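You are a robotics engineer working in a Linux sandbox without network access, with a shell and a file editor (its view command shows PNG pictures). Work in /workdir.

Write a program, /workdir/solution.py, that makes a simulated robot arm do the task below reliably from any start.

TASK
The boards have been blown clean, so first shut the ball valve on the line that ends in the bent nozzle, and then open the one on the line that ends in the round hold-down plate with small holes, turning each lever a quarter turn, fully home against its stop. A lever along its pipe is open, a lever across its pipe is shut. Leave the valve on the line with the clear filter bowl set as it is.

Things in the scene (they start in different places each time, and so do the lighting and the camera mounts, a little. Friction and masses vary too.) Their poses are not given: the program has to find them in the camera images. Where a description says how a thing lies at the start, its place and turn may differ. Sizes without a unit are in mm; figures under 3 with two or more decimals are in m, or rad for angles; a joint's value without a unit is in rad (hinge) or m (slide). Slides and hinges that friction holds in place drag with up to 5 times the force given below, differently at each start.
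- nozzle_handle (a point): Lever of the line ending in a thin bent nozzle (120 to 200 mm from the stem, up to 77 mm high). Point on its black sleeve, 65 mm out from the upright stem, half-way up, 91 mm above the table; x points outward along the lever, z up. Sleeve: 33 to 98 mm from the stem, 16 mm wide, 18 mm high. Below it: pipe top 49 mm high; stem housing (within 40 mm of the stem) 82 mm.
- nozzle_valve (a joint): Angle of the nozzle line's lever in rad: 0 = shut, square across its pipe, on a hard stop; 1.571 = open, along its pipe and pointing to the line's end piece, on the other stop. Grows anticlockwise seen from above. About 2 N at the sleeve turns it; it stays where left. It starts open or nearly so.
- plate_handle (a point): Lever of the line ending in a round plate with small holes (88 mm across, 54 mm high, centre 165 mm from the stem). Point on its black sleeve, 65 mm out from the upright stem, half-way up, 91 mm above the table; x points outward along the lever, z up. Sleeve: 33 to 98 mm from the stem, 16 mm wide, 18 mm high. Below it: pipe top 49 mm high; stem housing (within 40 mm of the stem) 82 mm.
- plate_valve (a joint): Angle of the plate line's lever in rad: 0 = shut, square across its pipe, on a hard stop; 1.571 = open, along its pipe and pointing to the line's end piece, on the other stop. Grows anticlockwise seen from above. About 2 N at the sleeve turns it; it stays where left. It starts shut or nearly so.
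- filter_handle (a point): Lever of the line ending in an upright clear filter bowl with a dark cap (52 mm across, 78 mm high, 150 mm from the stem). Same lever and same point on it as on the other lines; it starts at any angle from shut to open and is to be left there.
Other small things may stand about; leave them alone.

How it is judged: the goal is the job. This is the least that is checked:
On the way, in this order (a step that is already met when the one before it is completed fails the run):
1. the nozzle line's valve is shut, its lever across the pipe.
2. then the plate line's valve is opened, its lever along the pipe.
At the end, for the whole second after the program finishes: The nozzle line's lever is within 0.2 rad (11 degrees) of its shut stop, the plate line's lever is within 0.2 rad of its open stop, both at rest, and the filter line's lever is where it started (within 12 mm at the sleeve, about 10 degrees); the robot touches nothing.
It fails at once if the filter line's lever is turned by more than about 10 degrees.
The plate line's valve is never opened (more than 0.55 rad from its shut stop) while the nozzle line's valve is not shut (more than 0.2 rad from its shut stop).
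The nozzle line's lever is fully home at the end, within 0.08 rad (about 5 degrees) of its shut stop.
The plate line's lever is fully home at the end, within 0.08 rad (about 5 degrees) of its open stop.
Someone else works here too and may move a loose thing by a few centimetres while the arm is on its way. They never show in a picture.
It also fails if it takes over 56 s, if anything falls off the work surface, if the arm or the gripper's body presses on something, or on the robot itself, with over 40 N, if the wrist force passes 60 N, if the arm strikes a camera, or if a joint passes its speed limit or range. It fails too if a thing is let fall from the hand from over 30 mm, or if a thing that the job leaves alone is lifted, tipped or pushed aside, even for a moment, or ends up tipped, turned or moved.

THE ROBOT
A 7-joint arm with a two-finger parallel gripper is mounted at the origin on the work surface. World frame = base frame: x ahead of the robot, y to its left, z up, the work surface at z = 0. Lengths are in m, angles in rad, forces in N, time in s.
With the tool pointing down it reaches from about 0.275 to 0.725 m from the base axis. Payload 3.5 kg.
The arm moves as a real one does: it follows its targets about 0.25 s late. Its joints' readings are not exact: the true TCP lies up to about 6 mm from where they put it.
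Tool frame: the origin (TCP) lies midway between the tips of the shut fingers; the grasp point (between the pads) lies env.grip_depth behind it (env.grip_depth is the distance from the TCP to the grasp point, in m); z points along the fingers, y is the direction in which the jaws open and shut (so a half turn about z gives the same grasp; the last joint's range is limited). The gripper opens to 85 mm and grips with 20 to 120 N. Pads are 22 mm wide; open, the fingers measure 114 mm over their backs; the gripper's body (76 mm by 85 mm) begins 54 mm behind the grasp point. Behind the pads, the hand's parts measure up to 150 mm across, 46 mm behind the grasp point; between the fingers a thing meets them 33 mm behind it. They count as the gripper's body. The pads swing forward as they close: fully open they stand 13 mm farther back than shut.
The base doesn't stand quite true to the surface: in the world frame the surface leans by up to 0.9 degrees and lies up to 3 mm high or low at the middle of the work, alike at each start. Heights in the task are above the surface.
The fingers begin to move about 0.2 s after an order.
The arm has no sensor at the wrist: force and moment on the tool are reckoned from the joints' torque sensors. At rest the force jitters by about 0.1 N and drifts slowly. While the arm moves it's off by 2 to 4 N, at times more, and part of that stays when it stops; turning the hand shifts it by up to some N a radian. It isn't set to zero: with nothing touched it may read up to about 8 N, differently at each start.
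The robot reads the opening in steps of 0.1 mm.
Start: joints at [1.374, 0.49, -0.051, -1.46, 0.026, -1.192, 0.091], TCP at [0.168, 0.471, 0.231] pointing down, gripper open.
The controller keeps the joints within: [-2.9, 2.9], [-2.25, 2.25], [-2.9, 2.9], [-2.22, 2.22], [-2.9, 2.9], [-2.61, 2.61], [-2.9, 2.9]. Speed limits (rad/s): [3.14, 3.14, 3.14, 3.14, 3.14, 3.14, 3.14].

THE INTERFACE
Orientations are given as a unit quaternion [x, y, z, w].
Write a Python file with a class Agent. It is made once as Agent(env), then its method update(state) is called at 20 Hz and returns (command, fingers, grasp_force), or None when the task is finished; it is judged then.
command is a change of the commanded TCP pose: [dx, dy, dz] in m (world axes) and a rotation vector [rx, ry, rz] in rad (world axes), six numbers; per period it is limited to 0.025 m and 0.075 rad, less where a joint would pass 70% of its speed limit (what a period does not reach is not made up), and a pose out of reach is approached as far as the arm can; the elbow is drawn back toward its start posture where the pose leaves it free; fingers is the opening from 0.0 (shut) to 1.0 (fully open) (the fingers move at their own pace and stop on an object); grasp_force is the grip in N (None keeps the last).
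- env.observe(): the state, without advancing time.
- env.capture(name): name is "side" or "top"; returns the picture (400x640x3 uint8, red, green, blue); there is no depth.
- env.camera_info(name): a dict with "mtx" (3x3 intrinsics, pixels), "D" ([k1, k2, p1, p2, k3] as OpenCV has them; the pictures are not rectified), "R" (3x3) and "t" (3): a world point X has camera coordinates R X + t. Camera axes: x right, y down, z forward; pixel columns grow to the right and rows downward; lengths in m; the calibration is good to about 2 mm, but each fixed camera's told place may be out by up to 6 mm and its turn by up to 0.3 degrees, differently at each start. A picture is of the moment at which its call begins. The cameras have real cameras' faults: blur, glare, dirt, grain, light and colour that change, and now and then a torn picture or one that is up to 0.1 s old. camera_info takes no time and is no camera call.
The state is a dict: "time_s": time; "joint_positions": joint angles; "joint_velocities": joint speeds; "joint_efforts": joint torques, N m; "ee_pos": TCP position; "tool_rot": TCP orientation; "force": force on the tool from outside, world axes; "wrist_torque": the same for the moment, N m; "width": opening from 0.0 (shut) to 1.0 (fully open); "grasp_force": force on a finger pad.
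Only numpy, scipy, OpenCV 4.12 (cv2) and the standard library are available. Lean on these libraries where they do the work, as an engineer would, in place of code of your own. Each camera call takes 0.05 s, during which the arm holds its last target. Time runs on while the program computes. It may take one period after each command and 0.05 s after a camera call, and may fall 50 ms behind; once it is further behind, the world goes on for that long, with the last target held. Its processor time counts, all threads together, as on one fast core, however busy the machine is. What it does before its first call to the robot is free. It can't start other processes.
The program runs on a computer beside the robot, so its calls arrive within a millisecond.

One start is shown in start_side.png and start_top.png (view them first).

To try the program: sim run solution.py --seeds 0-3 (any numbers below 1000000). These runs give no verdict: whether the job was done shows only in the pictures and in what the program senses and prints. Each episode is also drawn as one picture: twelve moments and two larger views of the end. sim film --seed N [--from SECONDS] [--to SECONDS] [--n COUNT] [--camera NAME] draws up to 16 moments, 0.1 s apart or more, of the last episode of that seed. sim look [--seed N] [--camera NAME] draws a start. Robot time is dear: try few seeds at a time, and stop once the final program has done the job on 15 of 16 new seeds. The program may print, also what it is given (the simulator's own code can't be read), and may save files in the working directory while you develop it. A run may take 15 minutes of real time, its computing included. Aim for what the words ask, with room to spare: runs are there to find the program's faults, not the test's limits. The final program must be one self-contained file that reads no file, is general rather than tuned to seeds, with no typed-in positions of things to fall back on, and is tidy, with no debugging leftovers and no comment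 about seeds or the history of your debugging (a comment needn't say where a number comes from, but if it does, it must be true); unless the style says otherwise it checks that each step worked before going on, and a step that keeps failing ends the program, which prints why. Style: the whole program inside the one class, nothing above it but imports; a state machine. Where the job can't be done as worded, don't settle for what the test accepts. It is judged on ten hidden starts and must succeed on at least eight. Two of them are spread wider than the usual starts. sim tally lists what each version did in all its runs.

View /workdir/start_side.png

View /workdir/start_top.png

```bash
cd /workdir; ls -la; sim --help; nproc; python3 -c "import cv2,scipy,numpy;print(cv2.__version__,scipy.__version__,numpy.__version__)"
```

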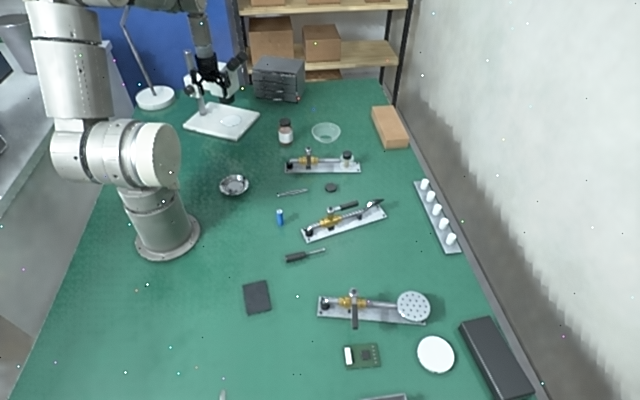

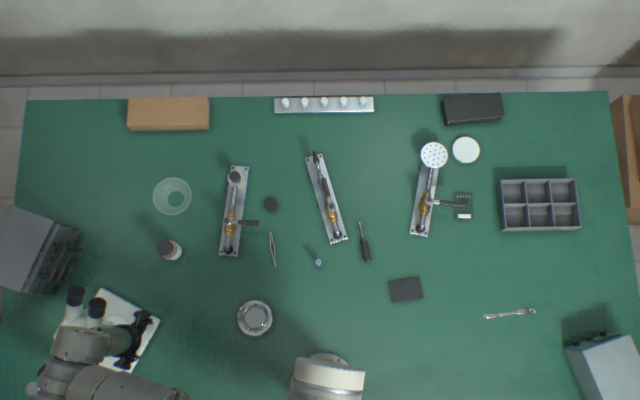

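```text
total 540
drwxr-xr-x  3 agent agent   4096 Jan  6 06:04 .
drwxr-xr-x 23 root  root    4096 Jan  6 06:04 ..
drwxr-xr-x  2 agent agent   4096 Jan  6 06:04 pics
-rw-r--r--  1 agent agent 307691 Jan  1  1970 start_side.png
-rw-r--r--  1 agent agent 228505 Jan  1  1970 start_top.png
usage: sim [-h] {run,look,film,tally} ...

positional arguments:
  {run,look,film,tally}

options:
  -h, --help            show this help message and exit
4
4.12.0 1.16.1 2.3.5
```

```bash
cd /workdir; sim run --help; sim look --help; sim film --help; ls pics
cat > cap.py <<'E'
import numpy as np, cv2, pickle, os, time
class Agent:
    def __init__(s, env):
        s.env=env
    def update(s, st):
        e=s.env
        d={'state':st,'gd':e.grip_depth}
        for n in('top','side'):
            d[n+'_info']=e.camera_info(n)
            d[n]=[e.capture(n) for _ in range(5)]
        os.makedirs('data',exist_ok=True)
        k=int(time.time()*1000)
        pickle.dump(d,open(f'data/{k}.pkl','wb'))
        print(k, st, e.grip_depth, d['top_info'], d['side_info'])
        return None
E
time sim run cap.py --seeds 0-1; ls data pics
```

```text
usage: sim run [-h] [--seeds SEEDS] [--film] program

positional arguments:
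  program

options:
  -h, --help     show this help message and exit
  --seeds SEEDS
  --film
usage: sim look [-h] [--seed SEED] [--camera CAMERA]

options:
  -h, --help       show this help message and exit
  --seed SEED
  --camera CAMERA
usage: sim film [-h] [--seed SEED] [--from START] [--to STOP] [--n N]
                [--camera CAMERA]

options:
  -h, --help       show this help message and exit
  --seed SEED
  --from START
  --to STOP
  --n N
  --camera CAMERA
seed 0: ran (1.8 s)
  peaks (forces smoothed over 0.04 s; joint_speed as a share of its limit): {'wrist_N': 0.26, 'joint_speed': 0.0}
  printed:
    1799215500075 {'time_s': 0.0, 'joint_positions': array([ 1.3744184 ,  0.49768909, -0.04896941, -1.46662089,  0.02671271,
           -1.19229102,  0.09110377]), 'joint_velocities': array([-0.00137181,  0.00425539,  0.00055027, -0.00357222,  0.00172633,
            0.00271894,  0.00022346]), 'joint_efforts': array([  0.9513779 , -65.54222787,  -6.75019344,  22.71342427,
            -1.50296645,  -0.92791599,  -0.13943562]), 'ee_pos': array([0.16555521, 0.46759864, 0.22524144]), 'tool_rot': array([ 0.81673333,  0.57697006, -0.00589927,  0.00417256]), 'force': array([ 2.17957008,  2.17337747, -3.51182049]), 'wrist_torque': array([ 0.27799942, -0.51715367, -0.14860855]), 'grasp_force': 0.0, 'width': 0.999718969555035} 0.0187 {'mtx': array([[509.64444444,   0.        , 318.7       ],
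           [  0.        , 509.28888889, 203.67777778],
           [  0.        ,   0.        ,   1.        ]]), 'D': array([0., 0., 0., 0., 0.]), 'R': array([[-0.02098069, -0.99976532,  0.00539668],
           [-0.97663381,  0.01933989, -0.21403826],
           [ 0.21388366, -0.00976125, -0.97681037]]), 't': array([0.007626  , 0.54359083, 1.51692305])} {'mtx': array([[363.35555556,   0.        , 319.5       ],
           [  0.        , 363.35555556, 199.5       ],
           [  0.        ,   0.        ,   1.        ]]), 'D': array([-0.05,  0.06,  0.  ,  0.  ,  0.  ]), 'R': array([[ 0.98513656, -0.17146429,  0.01029338],
           [-0.11367902, -0.69571403, -0.70926657],
           [ 0.12877514,  0.69755429, -0.70486522]]), 't': array([-0.52338882,  0.14976104,  1.17120718])}
seed 1: ran (1.8 s)
  peaks (forces smoothed over 0.04 s; joint_speed as a share of its limit): {'wrist_N': 0.26, 'joint_speed': 0.0}
  printed:
    1799215500055 {'time_s': 0.0, 'joint_positions': array([ 1.37442114,  0.4976916 , -0.04897323, -1.46662362,  0.02671349,
           -1.19228376,  0.09109835]), 'joint_velocities': array([-0.00111338,  0.00491171,  0.00392195, -0.00204338,  0.00194817,
            0.0013775 ,  0.00072976]), 'joint_efforts': array([  0.77436378, -64.47756966,  -6.22586006,  24.43227419,
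            -2.06519445,   0.79372806,  -0.14373162]), 'ee_pos': array([0.16555566, 0.46759908, 0.22523965]), 'tool_rot': array([ 0.81673206,  0.57697188, -0.00589807,  0.00417234]), 'force': array([-0.23325111, -3.50915078, -0.94434768]), 'wrist_torque': array([-0.15437111,  0.04450273, -0.15266515]), 'grasp_force': 0.0, 'width': 0.999718969555035} 0.0187 {'mtx': array([[509.64444444,   0.        , 318.7       ],
           [  0.        , 509.28888889, 203.67777778],
           [  0.        ,   0.        ,   1.        ]]), 'D': array([0., 0., 0., 0., 0.]), 'R': array([[-0.03517719, -0.99937905, -0.00201814],
           [-0.97496372,  0.03476131, -0.21963013],
           [ 0.21956391, -0.00575836, -0.97558112]]), 't': array([0.03255579, 0.53908399, 1.53806635])} {'mtx': array([[363.35555556,   0.        , 319.5       ],
           [  0.        , 363.35555556, 199.5       ],
           [  0.        ,   0.        ,   1.        ]]), 'D': array([-0.05,  0.06,  0.  ,  0.  ,  0.  ]), 'R': array([[ 0.98049721, -0.19593382, -0.01533461],
           [-0.1503027 , -0.69729758, -0.70084605],
           [ 0.12662666,  0.68948243, -0.71314771]]), 't': array([-0.51371769,  0.17460496,  1.1736184 ])}
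2 run
data:
1799215500055.pkl
1799215500075.pkl

pics:

real	0m6.627s
user	0m0.025s
sys	0m0.008s
```

```bash
cd /workdir; ls -la . pics; sim look --seed 2; sim look --seed 2 --camera top; ls pics
cat > v.py <<'E'
import pickle,glob,cv2,numpy as np,sys
def ortho(im,info,z,res=0.001,xr=(0.25,0.8),yr=(-0.5,0.5)):
    xs=np.arange(xr[1],xr[0],-res); ys=np.arange(yr[1],yr[0],-res)
    X,Y=np.meshgrid(xs,ys,indexing='ij')
    P=np.stack([X,Y,np.full_like(X,z)],-1).reshape(-1,3)
    c=P@info['R'].T+info['t']; u=c[:,:2]/c[:,2:]; r=(u**2).sum(1,keepdims=True)
    u=u*(1+info['D'][0]*r+info['D'][1]*r*r); u=u*np.diag(info['mtx'])[:2]+info['mtx'][:2,2]
    return cv2.remap(im,u.reshape(*X.shape,2).astype('f4'),None,cv2.INTER_CUBIC)
if __name__=='__main__':
  for i,f in enumerate(sorted(glob.glob('data/*.pkl'))):
    d=pickle.load(open(f,'rb'))
    a=[ortho(np.median(d[n],0).astype('u1'),d[n+'_info'],0.05,0.0007) for n in('top','side')]
    cv2.imwrite(f'o{i}.png',np.vstack(a)[...,::-1])
E
python3 v.py
```

View /workdir/o0.png

View /workdir/o1.png

```text
.:
total 548
drwxr-xr-x  4 agent agent   4096 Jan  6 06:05 .
drwxr-xr-x 23 root  root    4096 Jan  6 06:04 ..
-rw-r--r--  1 agent agent    513 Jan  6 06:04 cap.py
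drwxr-xr-x  2 agent agent   4096 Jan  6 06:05 data
drwxr-xr-x  2 agent agent   4096 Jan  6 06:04 pics
-rw-r--r--  1 agent agent 307691 Jan  1  1970 start_side.png
-rw-r--r--  1 agent agent 228505 Jan  1  1970 start_top.png

pics:
total 8
drwxr-xr-x 2 agent agent 4096 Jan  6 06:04 .
drwxr-xr-x 4 agent agent 4096 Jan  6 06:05 ..
picture: /workdir/pics/look_1.png
picture: /workdir/pics/look_2.png
look_1.png
look_2.png
```

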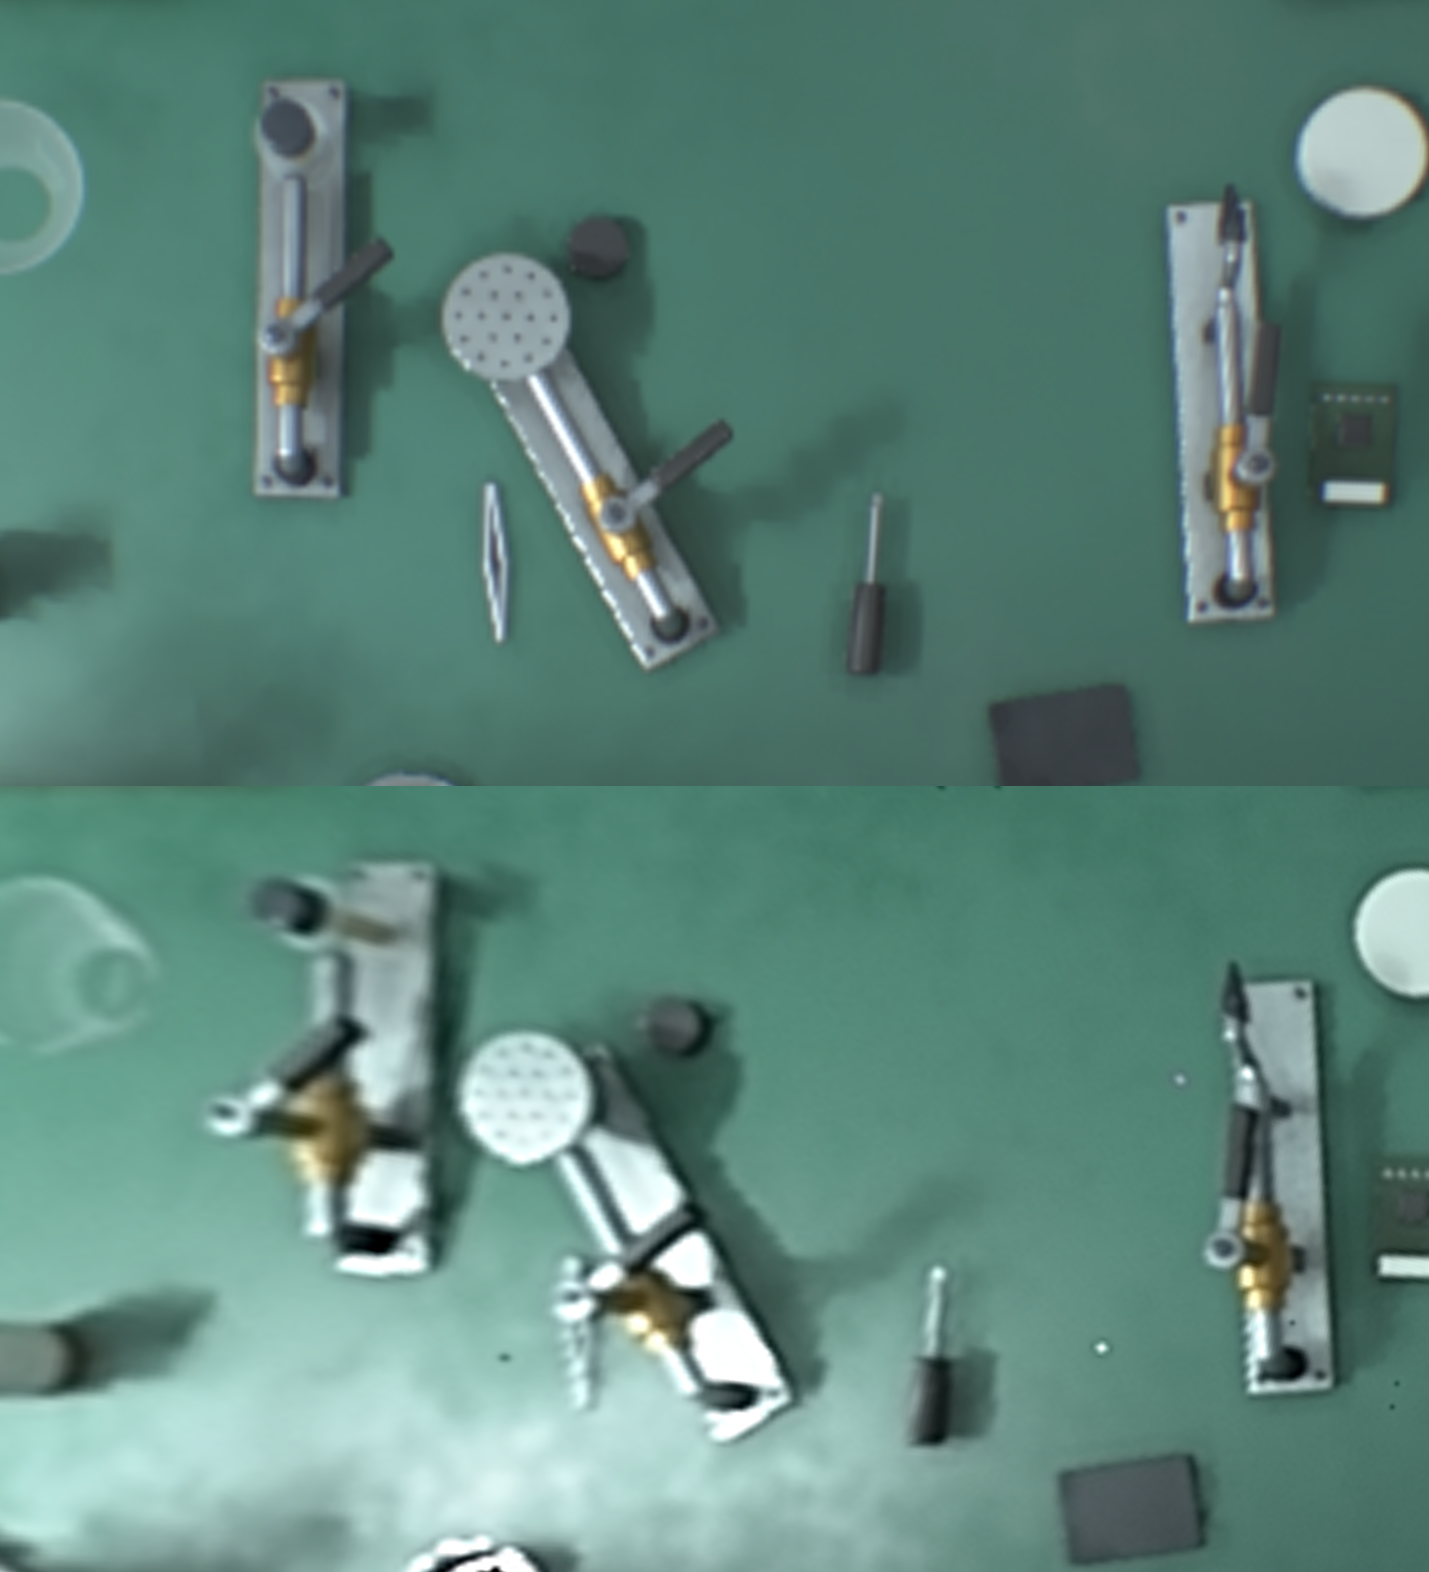

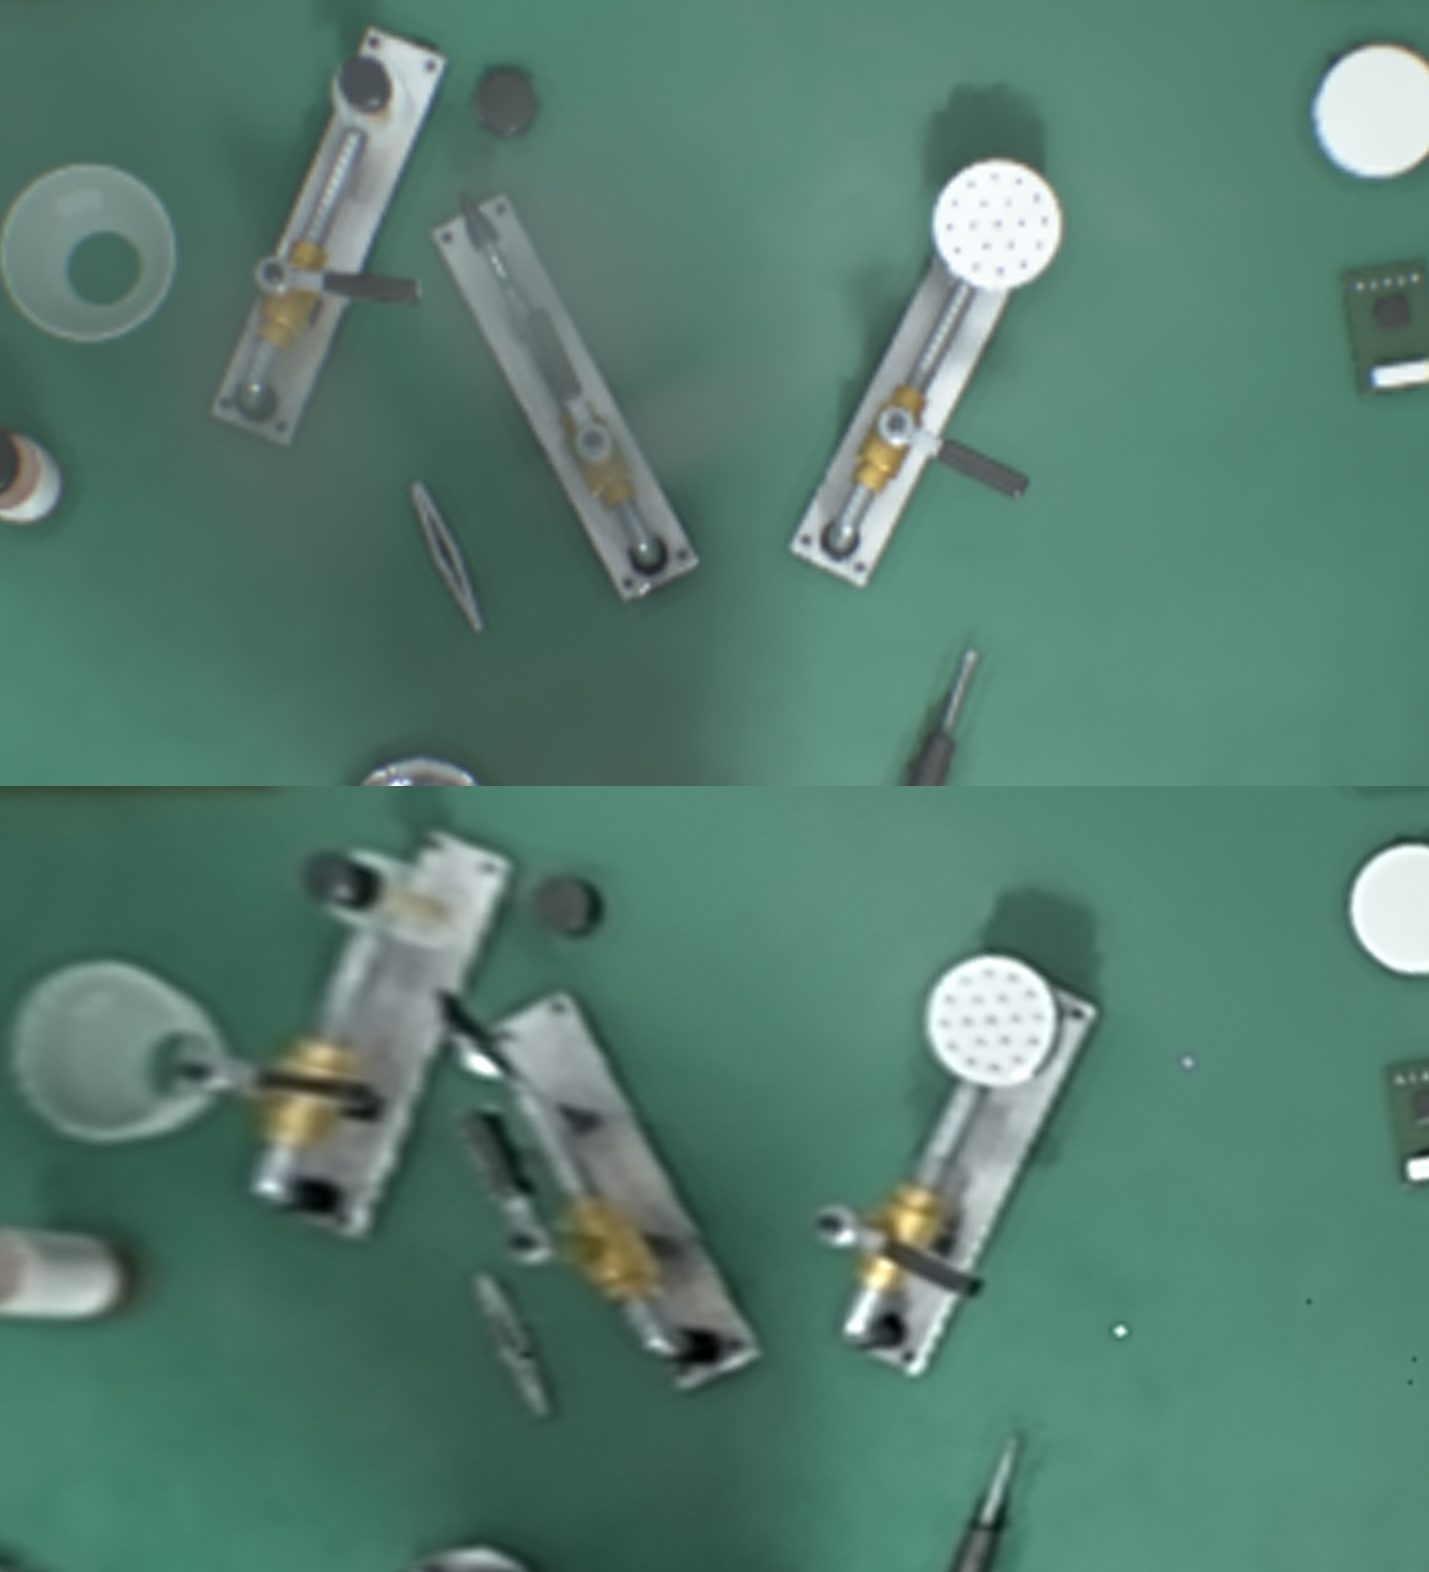

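```bash
cd /workdir; mv data/1799215500075.pkl data/s000.pkl; mv data/1799215500055.pkl data/s001.pkl
sed -i 's/print(k.*/print(k)/; s/k=int(time.time()\*1000)/k=abs(hash(tuple(d["top_info"]["t"])))/' cap.py
sim run cap.py --seeds 2-25 > cap.log; python3 - <<'E'
import re,os
t=open('cap.log').read()
for s,k in re.findall(r'seed (\d+):.*?printed:\s+(\d+)',t,re.S): os.rename(f'data/{k}.pkl',f'data/s{int(s):03d}.pkl')
E
ls data; python3 - <<'E'
from v import *
fs=sorted(glob.glob('data/*.pkl'))[2:]
for j in range(0,24,12):
  a=[]
  for f in fs[j:j+12]:
    d=pickle.load(open(f,'rb'))
    o=ortho(np.median(d['top'],0).astype('u1'),d['top_info'],0.05,0.0016,(0.2,0.85),(-0.52,0.52)); cv2.putText(o,f[-7:-4],(5,20),0,.7,(255,255,0),2);a.append(o)
  cv2.imwrite(f'm{j//12}.png',np.vstack([np.hstack(a[i:i+3]) for i in range(0,12,3)])[...,::-1])
E
```

View /workdir/m0.png

View /workdir/m1.png

View /workdir/pics/look_1.png

```text
s000.pkl
s001.pkl
s002.pkl
s003.pkl
s004.pkl
s005.pkl
s006.pkl
s007.pkl
s008.pkl
s009.pkl
s010.pkl
s011.pkl
s012.pkl
s013.pkl
s014.pkl
s015.pkl
s016.pkl
s017.pkl
s018.pkl
s019.pkl
s020.pkl
s021.pkl
s022.pkl
s023.pkl
s024.pkl
s025.pkl
```

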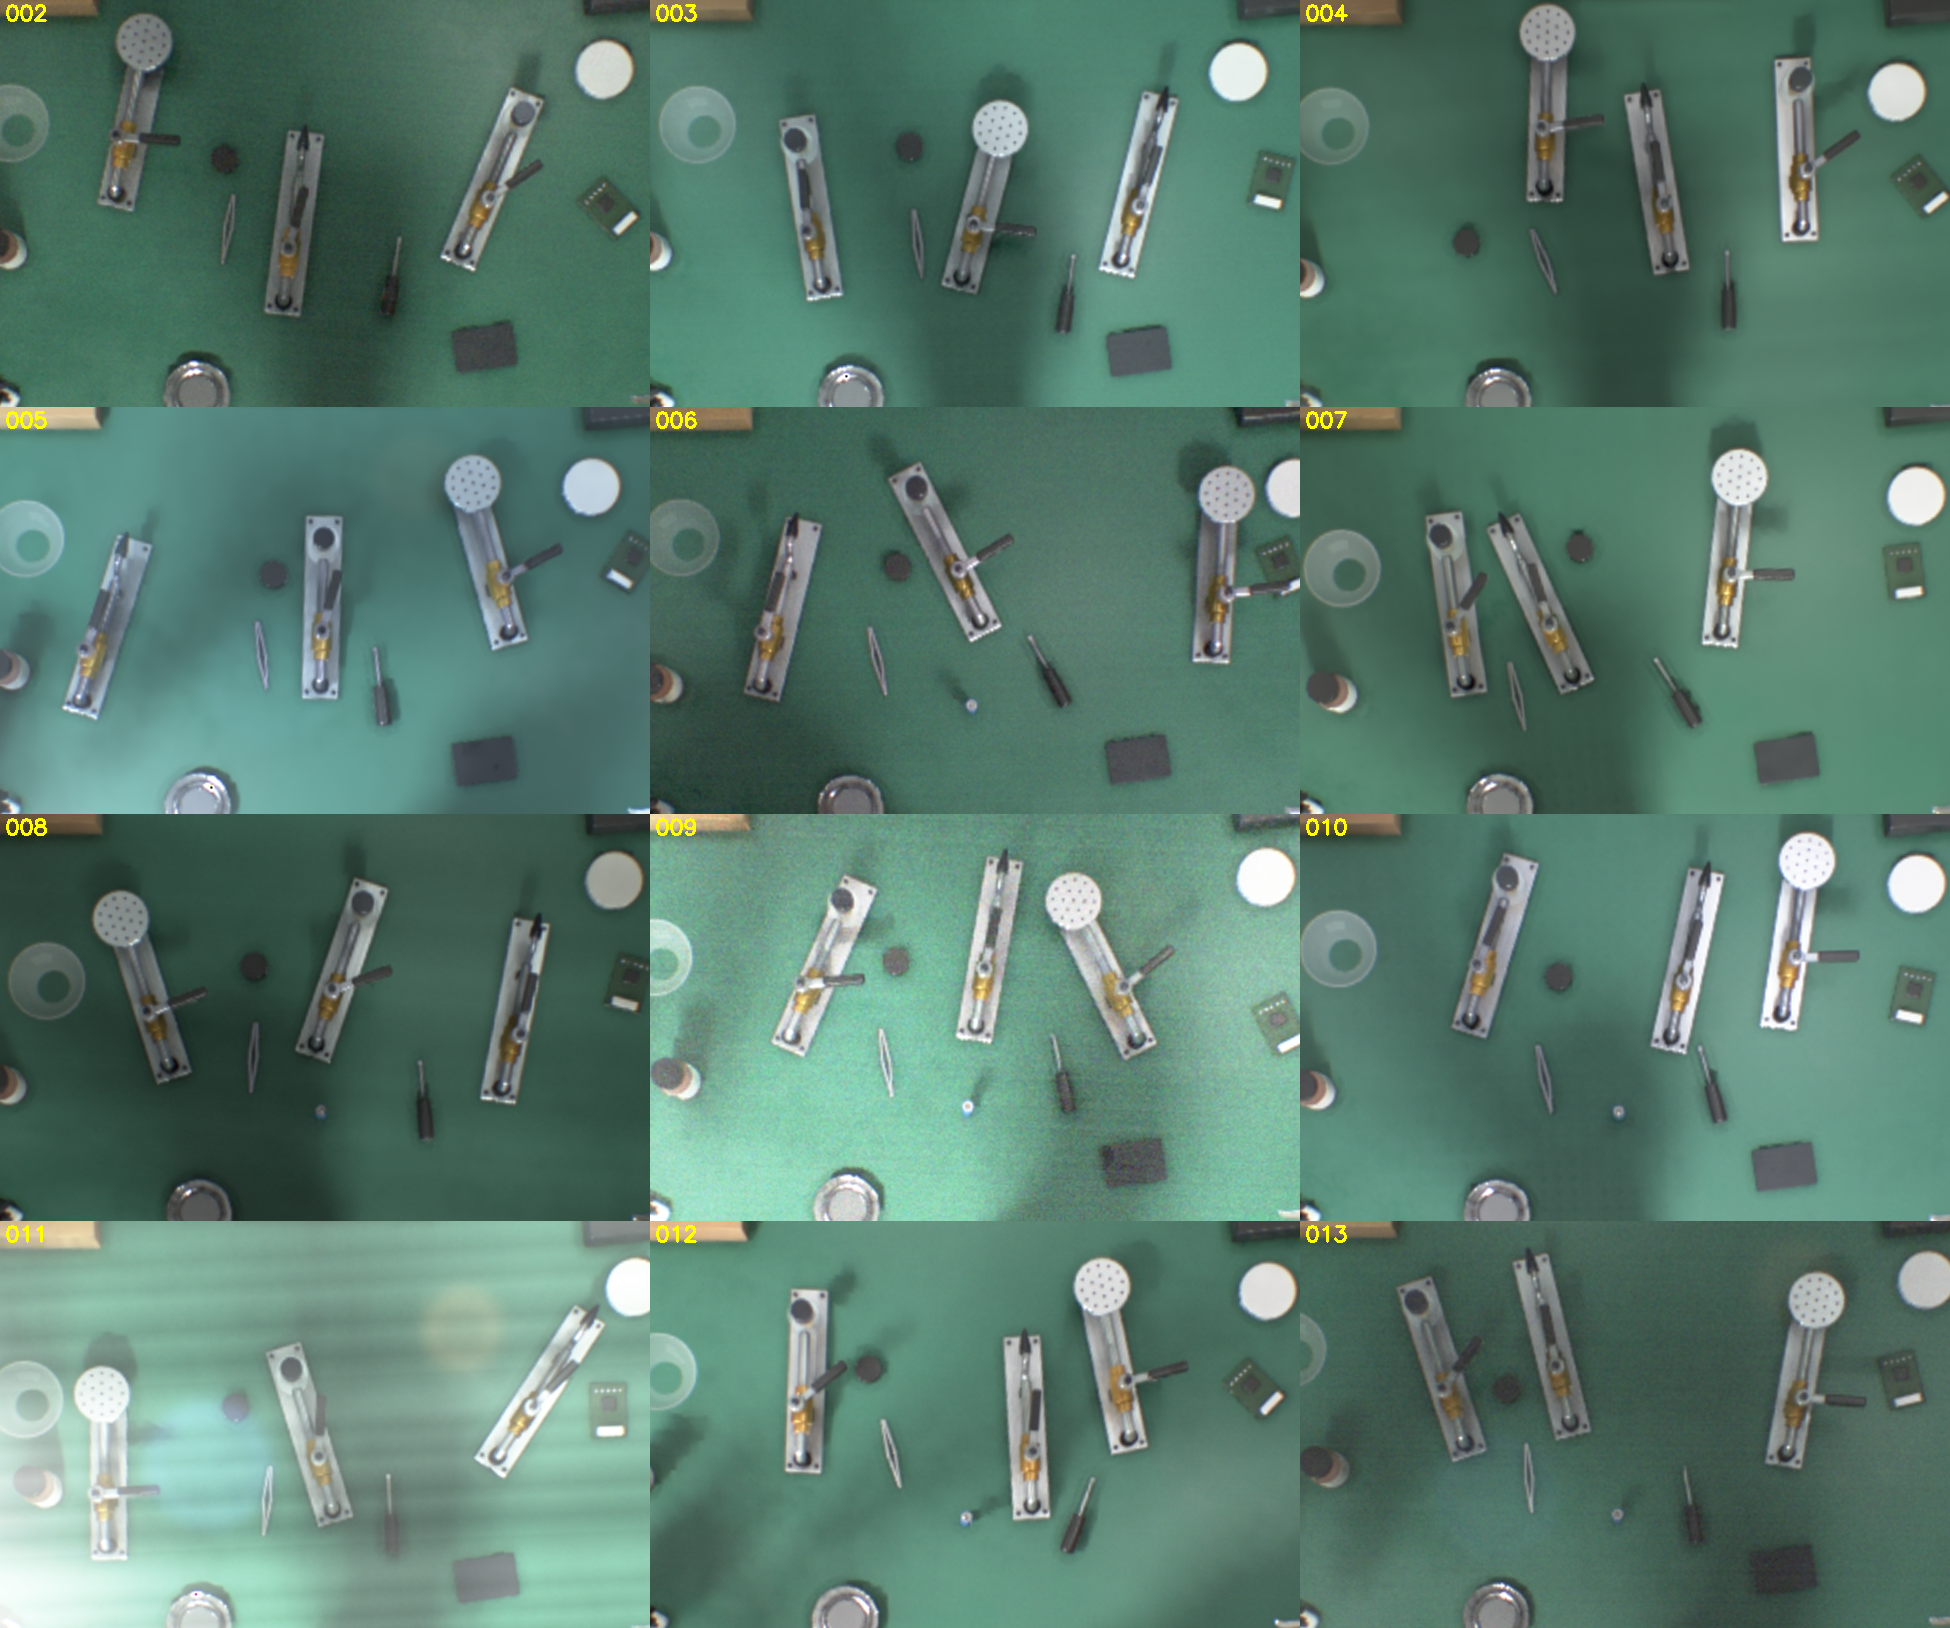

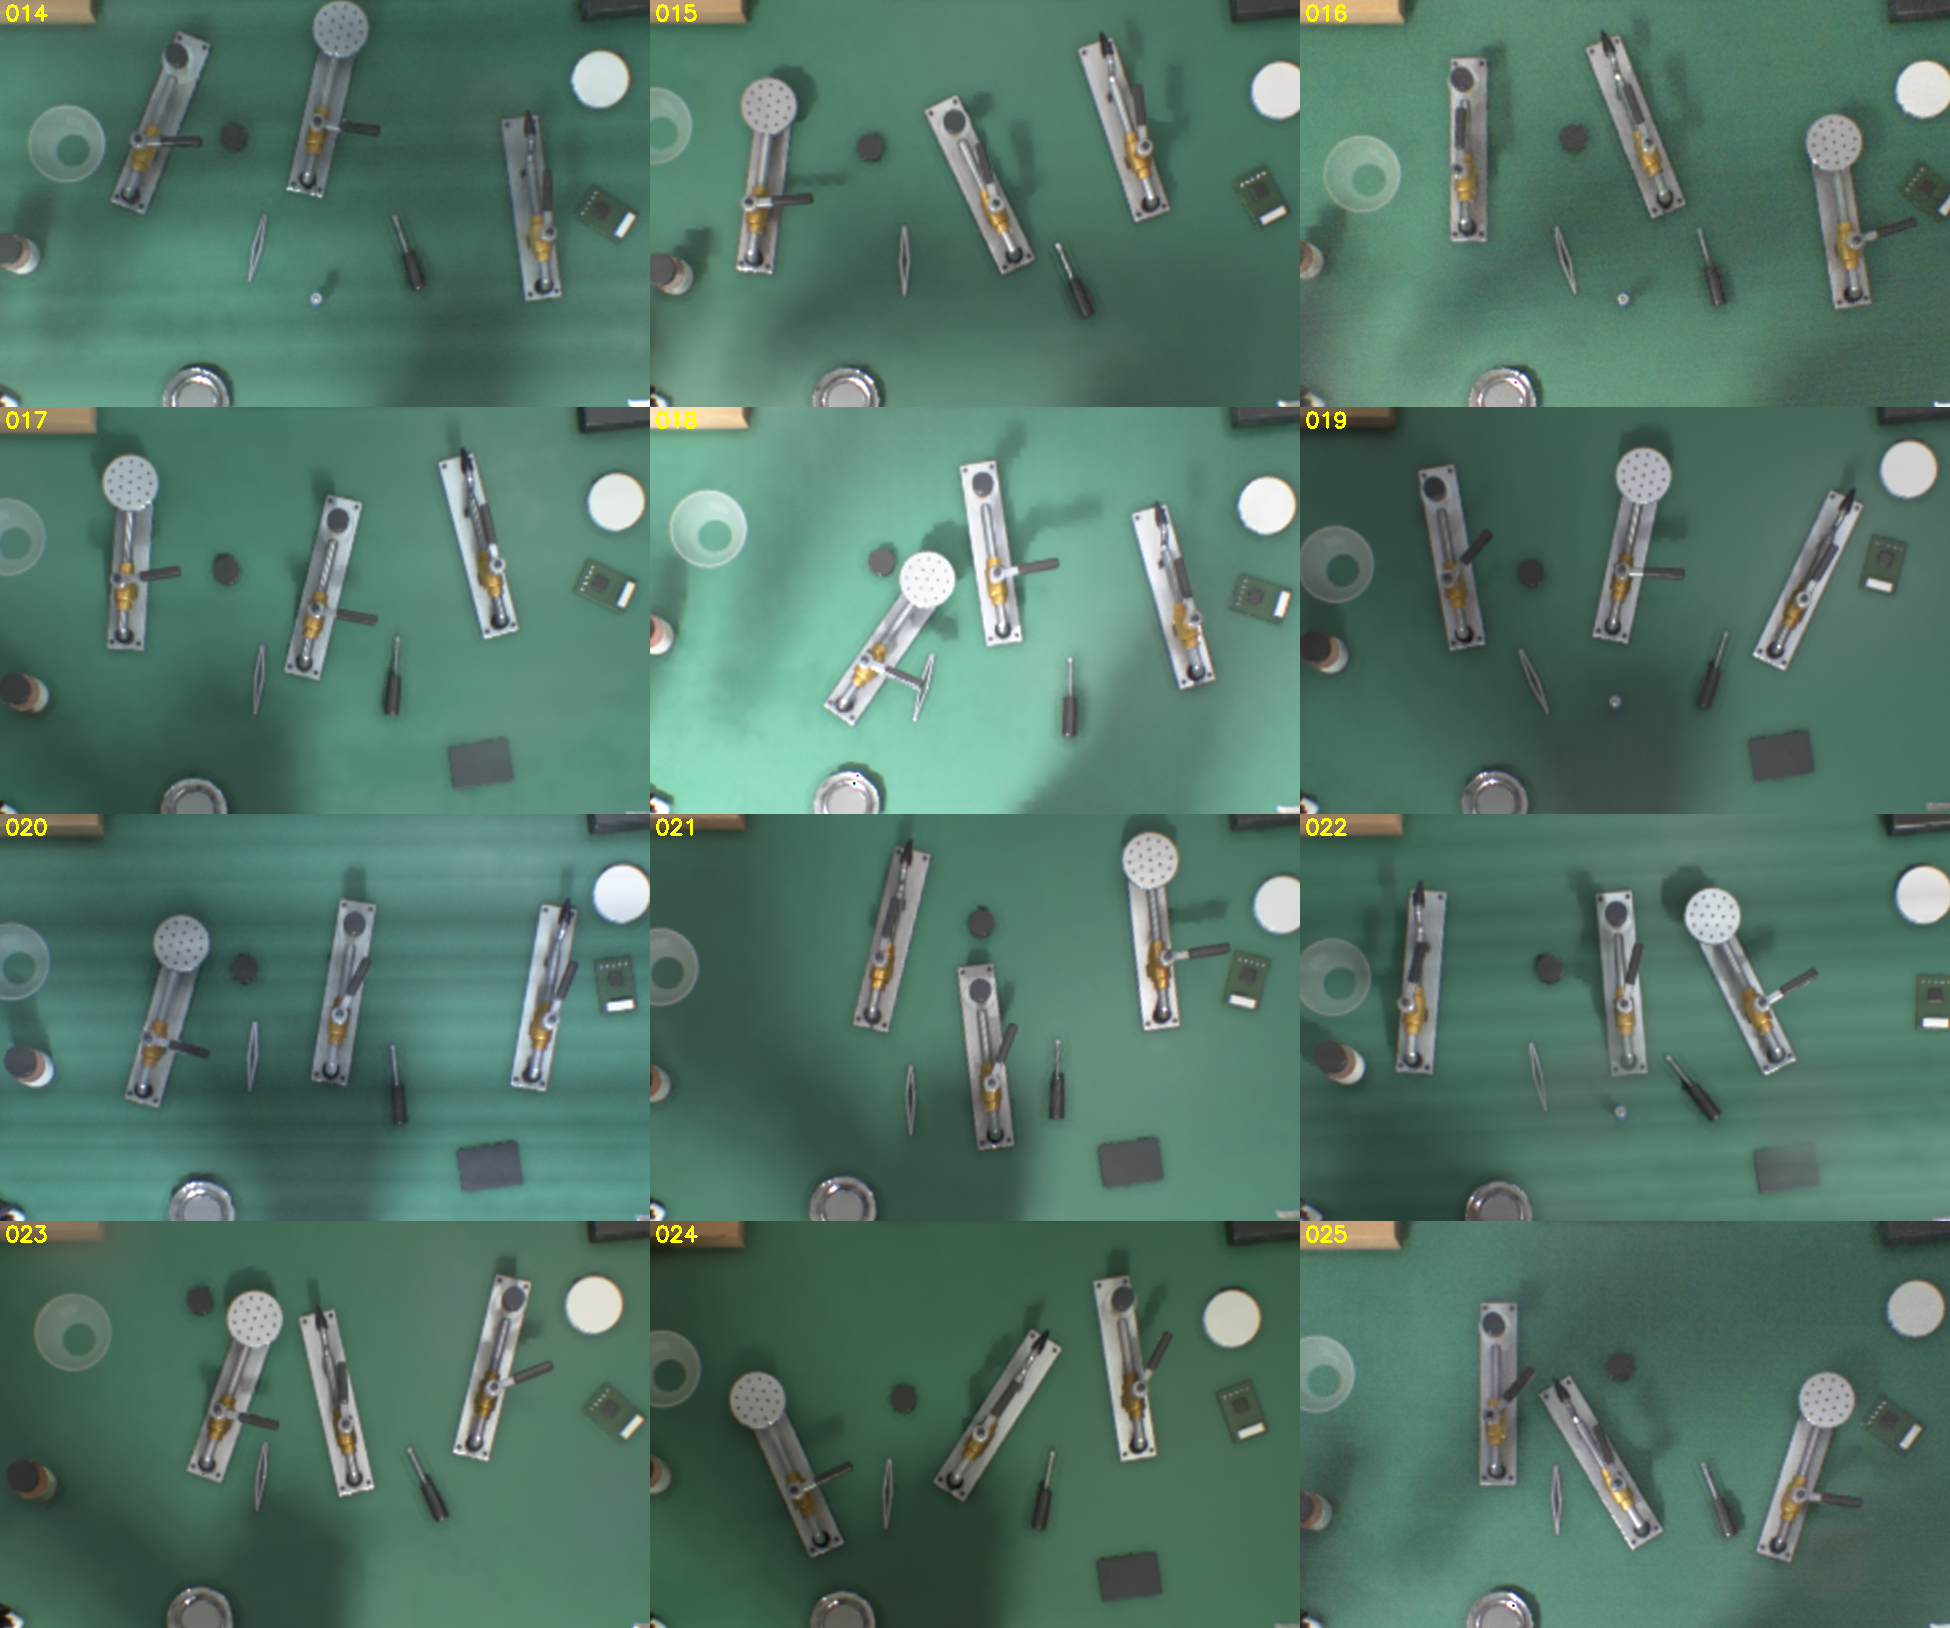

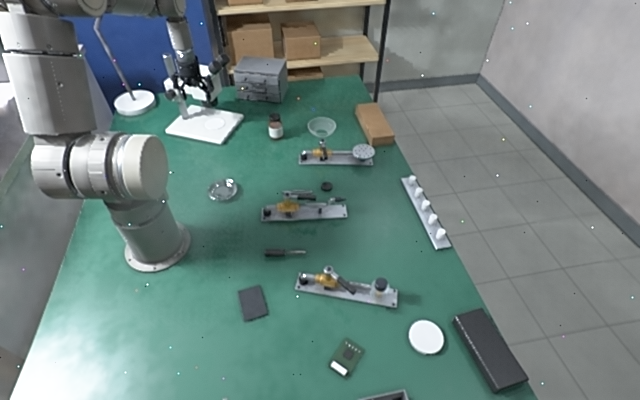

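```bash
cd /workdir; cat > vis.py <<'E'
import itertools, time
import cv2, numpy as np
from scipy.optimize import minimize
from scipy.spatial.transform import Rotation

class V:
    # Appearance as (greenness, yellowness, brightness).
    MAT, STEEL, BRASS, BLACK, WHITE = (1,0,.4),(0,0,.7),(0,1,.55),(0,0,0),(0,0,1)
    def __init__(self):
        self.build()
    @staticmethod
    def box(x,y,z):
        return 1e-3*np.array(list(itertools.product(x,y,z)),float)
    @staticmethod
    def rod(a,b,r):
        a,b=np.array(a,float),np.array(b,float)
        u,v=np.linalg.svd((b-a)[None])[2][1:]
        t=np.linspace(0,2*np.pi,14,endpoint=False)[:,None]
        ring=r*(np.cos(t)*u+np.sin(t)*v)
        return 1e-3*np.vstack([a+ring,b+ring])
    def build(s):
        box,rod=s.box,s.rod
        s.body=[(box((-95,200),(-30,30),(0,7)),s.STEEL),
            (rod((-75,0,7),(-75,0,20),15),s.BLACK),
            (rod((-78,0,40),(122,0,40),8),s.STEEL),
            (rod((-37,0,40),(37,0,40),13),s.BRASS),
            (rod((-18,0,40),(18,0,40),17),s.BRASS),
            (rod((0,0,50),(0,0,82),9),s.BRASS)]
        s.ends={None:[],'plate':[(rod((165,0,44),(165,0,54),44),s.WHITE)],
            'filter':[(rod((150,0,7),(150,0,64),24),s.STEEL),(rod((150,0,64),(150,0,78),19),s.BLACK)],
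            'nozzle':[(rod((120,0,40),(160,0,68),5),s.STEEL),(rod((162,0,70),(195,0,62),7),s.BLACK)]}
        s.lever=[(box((0,35),(-8,8),(88,94)),s.STEEL),(rod((0,0,84),(0,0,96),13),s.STEEL),
            (rod((0,0,96),(0,0,102),5),s.BLACK),(box((33,98),(-8,8),(82,100)),s.BLACK)]
    @staticmethod
    def features(frames):
        im=cv2.GaussianBlur(np.median(frames,0).astype(np.float32),(0,0),.6)+10
        r,g,b=cv2.split(np.log(im))
        return np.dstack([np.clip(g-r,-.05,1)*1, np.clip(r-b,-.1,1), (r+g+b)/3])
    @staticmethod
    def project(cam,P):
        c=P@cam['R'].T+cam['t']; u=c[:,:2]/c[:,2:]; r=(u*u).sum(1,keepdims=True)
        D=cam['D']; u=u*(1+r*(D[0]+r*(D[1]+r*D[4])))
        return u*np.diag(cam['mtx'])[:2]+cam['mtx'][:2,2]
    @staticmethod
    def place(P,x,y,a):
        c,s=np.cos(a),np.sin(a)
        return P@np.array([[c,s,0],[-s,c,0],[0,0,1]])+(x,y,0)
    def polys(s,cam,kind,p):
        x,y,h=p[:3]
        parts=[(s.place(P,x,y,h),c) for P,c in s.body+s.ends[kind]]
        if len(p)>3: parts+=[(s.place(P,x,y,h+p[3]-np.pi/2),c) for P,c in s.lever]
        return [(s.project(cam,P),c) for P,c in parts]
if __name__=='__main__':
    import pickle,glob
    from v import ortho
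    a=[]
    for k in (0,5,9,11,13,20):
        d=pickle.load(open(f'data/s{k:03d}.pkl','rb'));row=[]
        for n in('top','side'):
            f=V.features(d[n])
            o=ortho(f.astype('f4'),d[n+'_info'],0.05,0.003,(0.3,0.85),(-0.48,0.48))
            row+=[cv2.normalize(o[...,i],None,0,255,cv2.NORM_MINMAX) for i in range(3)]
        a.append(np.hstack(row))
    cv2.imwrite('f.png',np.vstack(a))
    d=pickle.load(open(f'data/s000.pkl','rb'))
    im=np.median(d['side'],0).astype('u1')
    a=[]
    for k in (3,10,15,17):
        d=pickle.load(open(f'data/s{k:03d}.pkl','rb'))
        a.append(cv2.resize(np.mean(d['side'],0).astype('u1')[120:340,260:460],None,fx=4,fy=4,interpolation=cv2.INTER_CUBIC))
    cv2.imwrite('g.png',np.vstack([np.hstack(a[:2]),np.hstack(a[2:])])[...,::-1])
E
python3 vis.py
```

View /workdir/f.png

View /workdir/g.png

```text
[ WARN:0@0.943] global loadsave.cpp:1063 imwrite_ Unsupported depth image for selected encoder is fallbacked to CV_8U.
```

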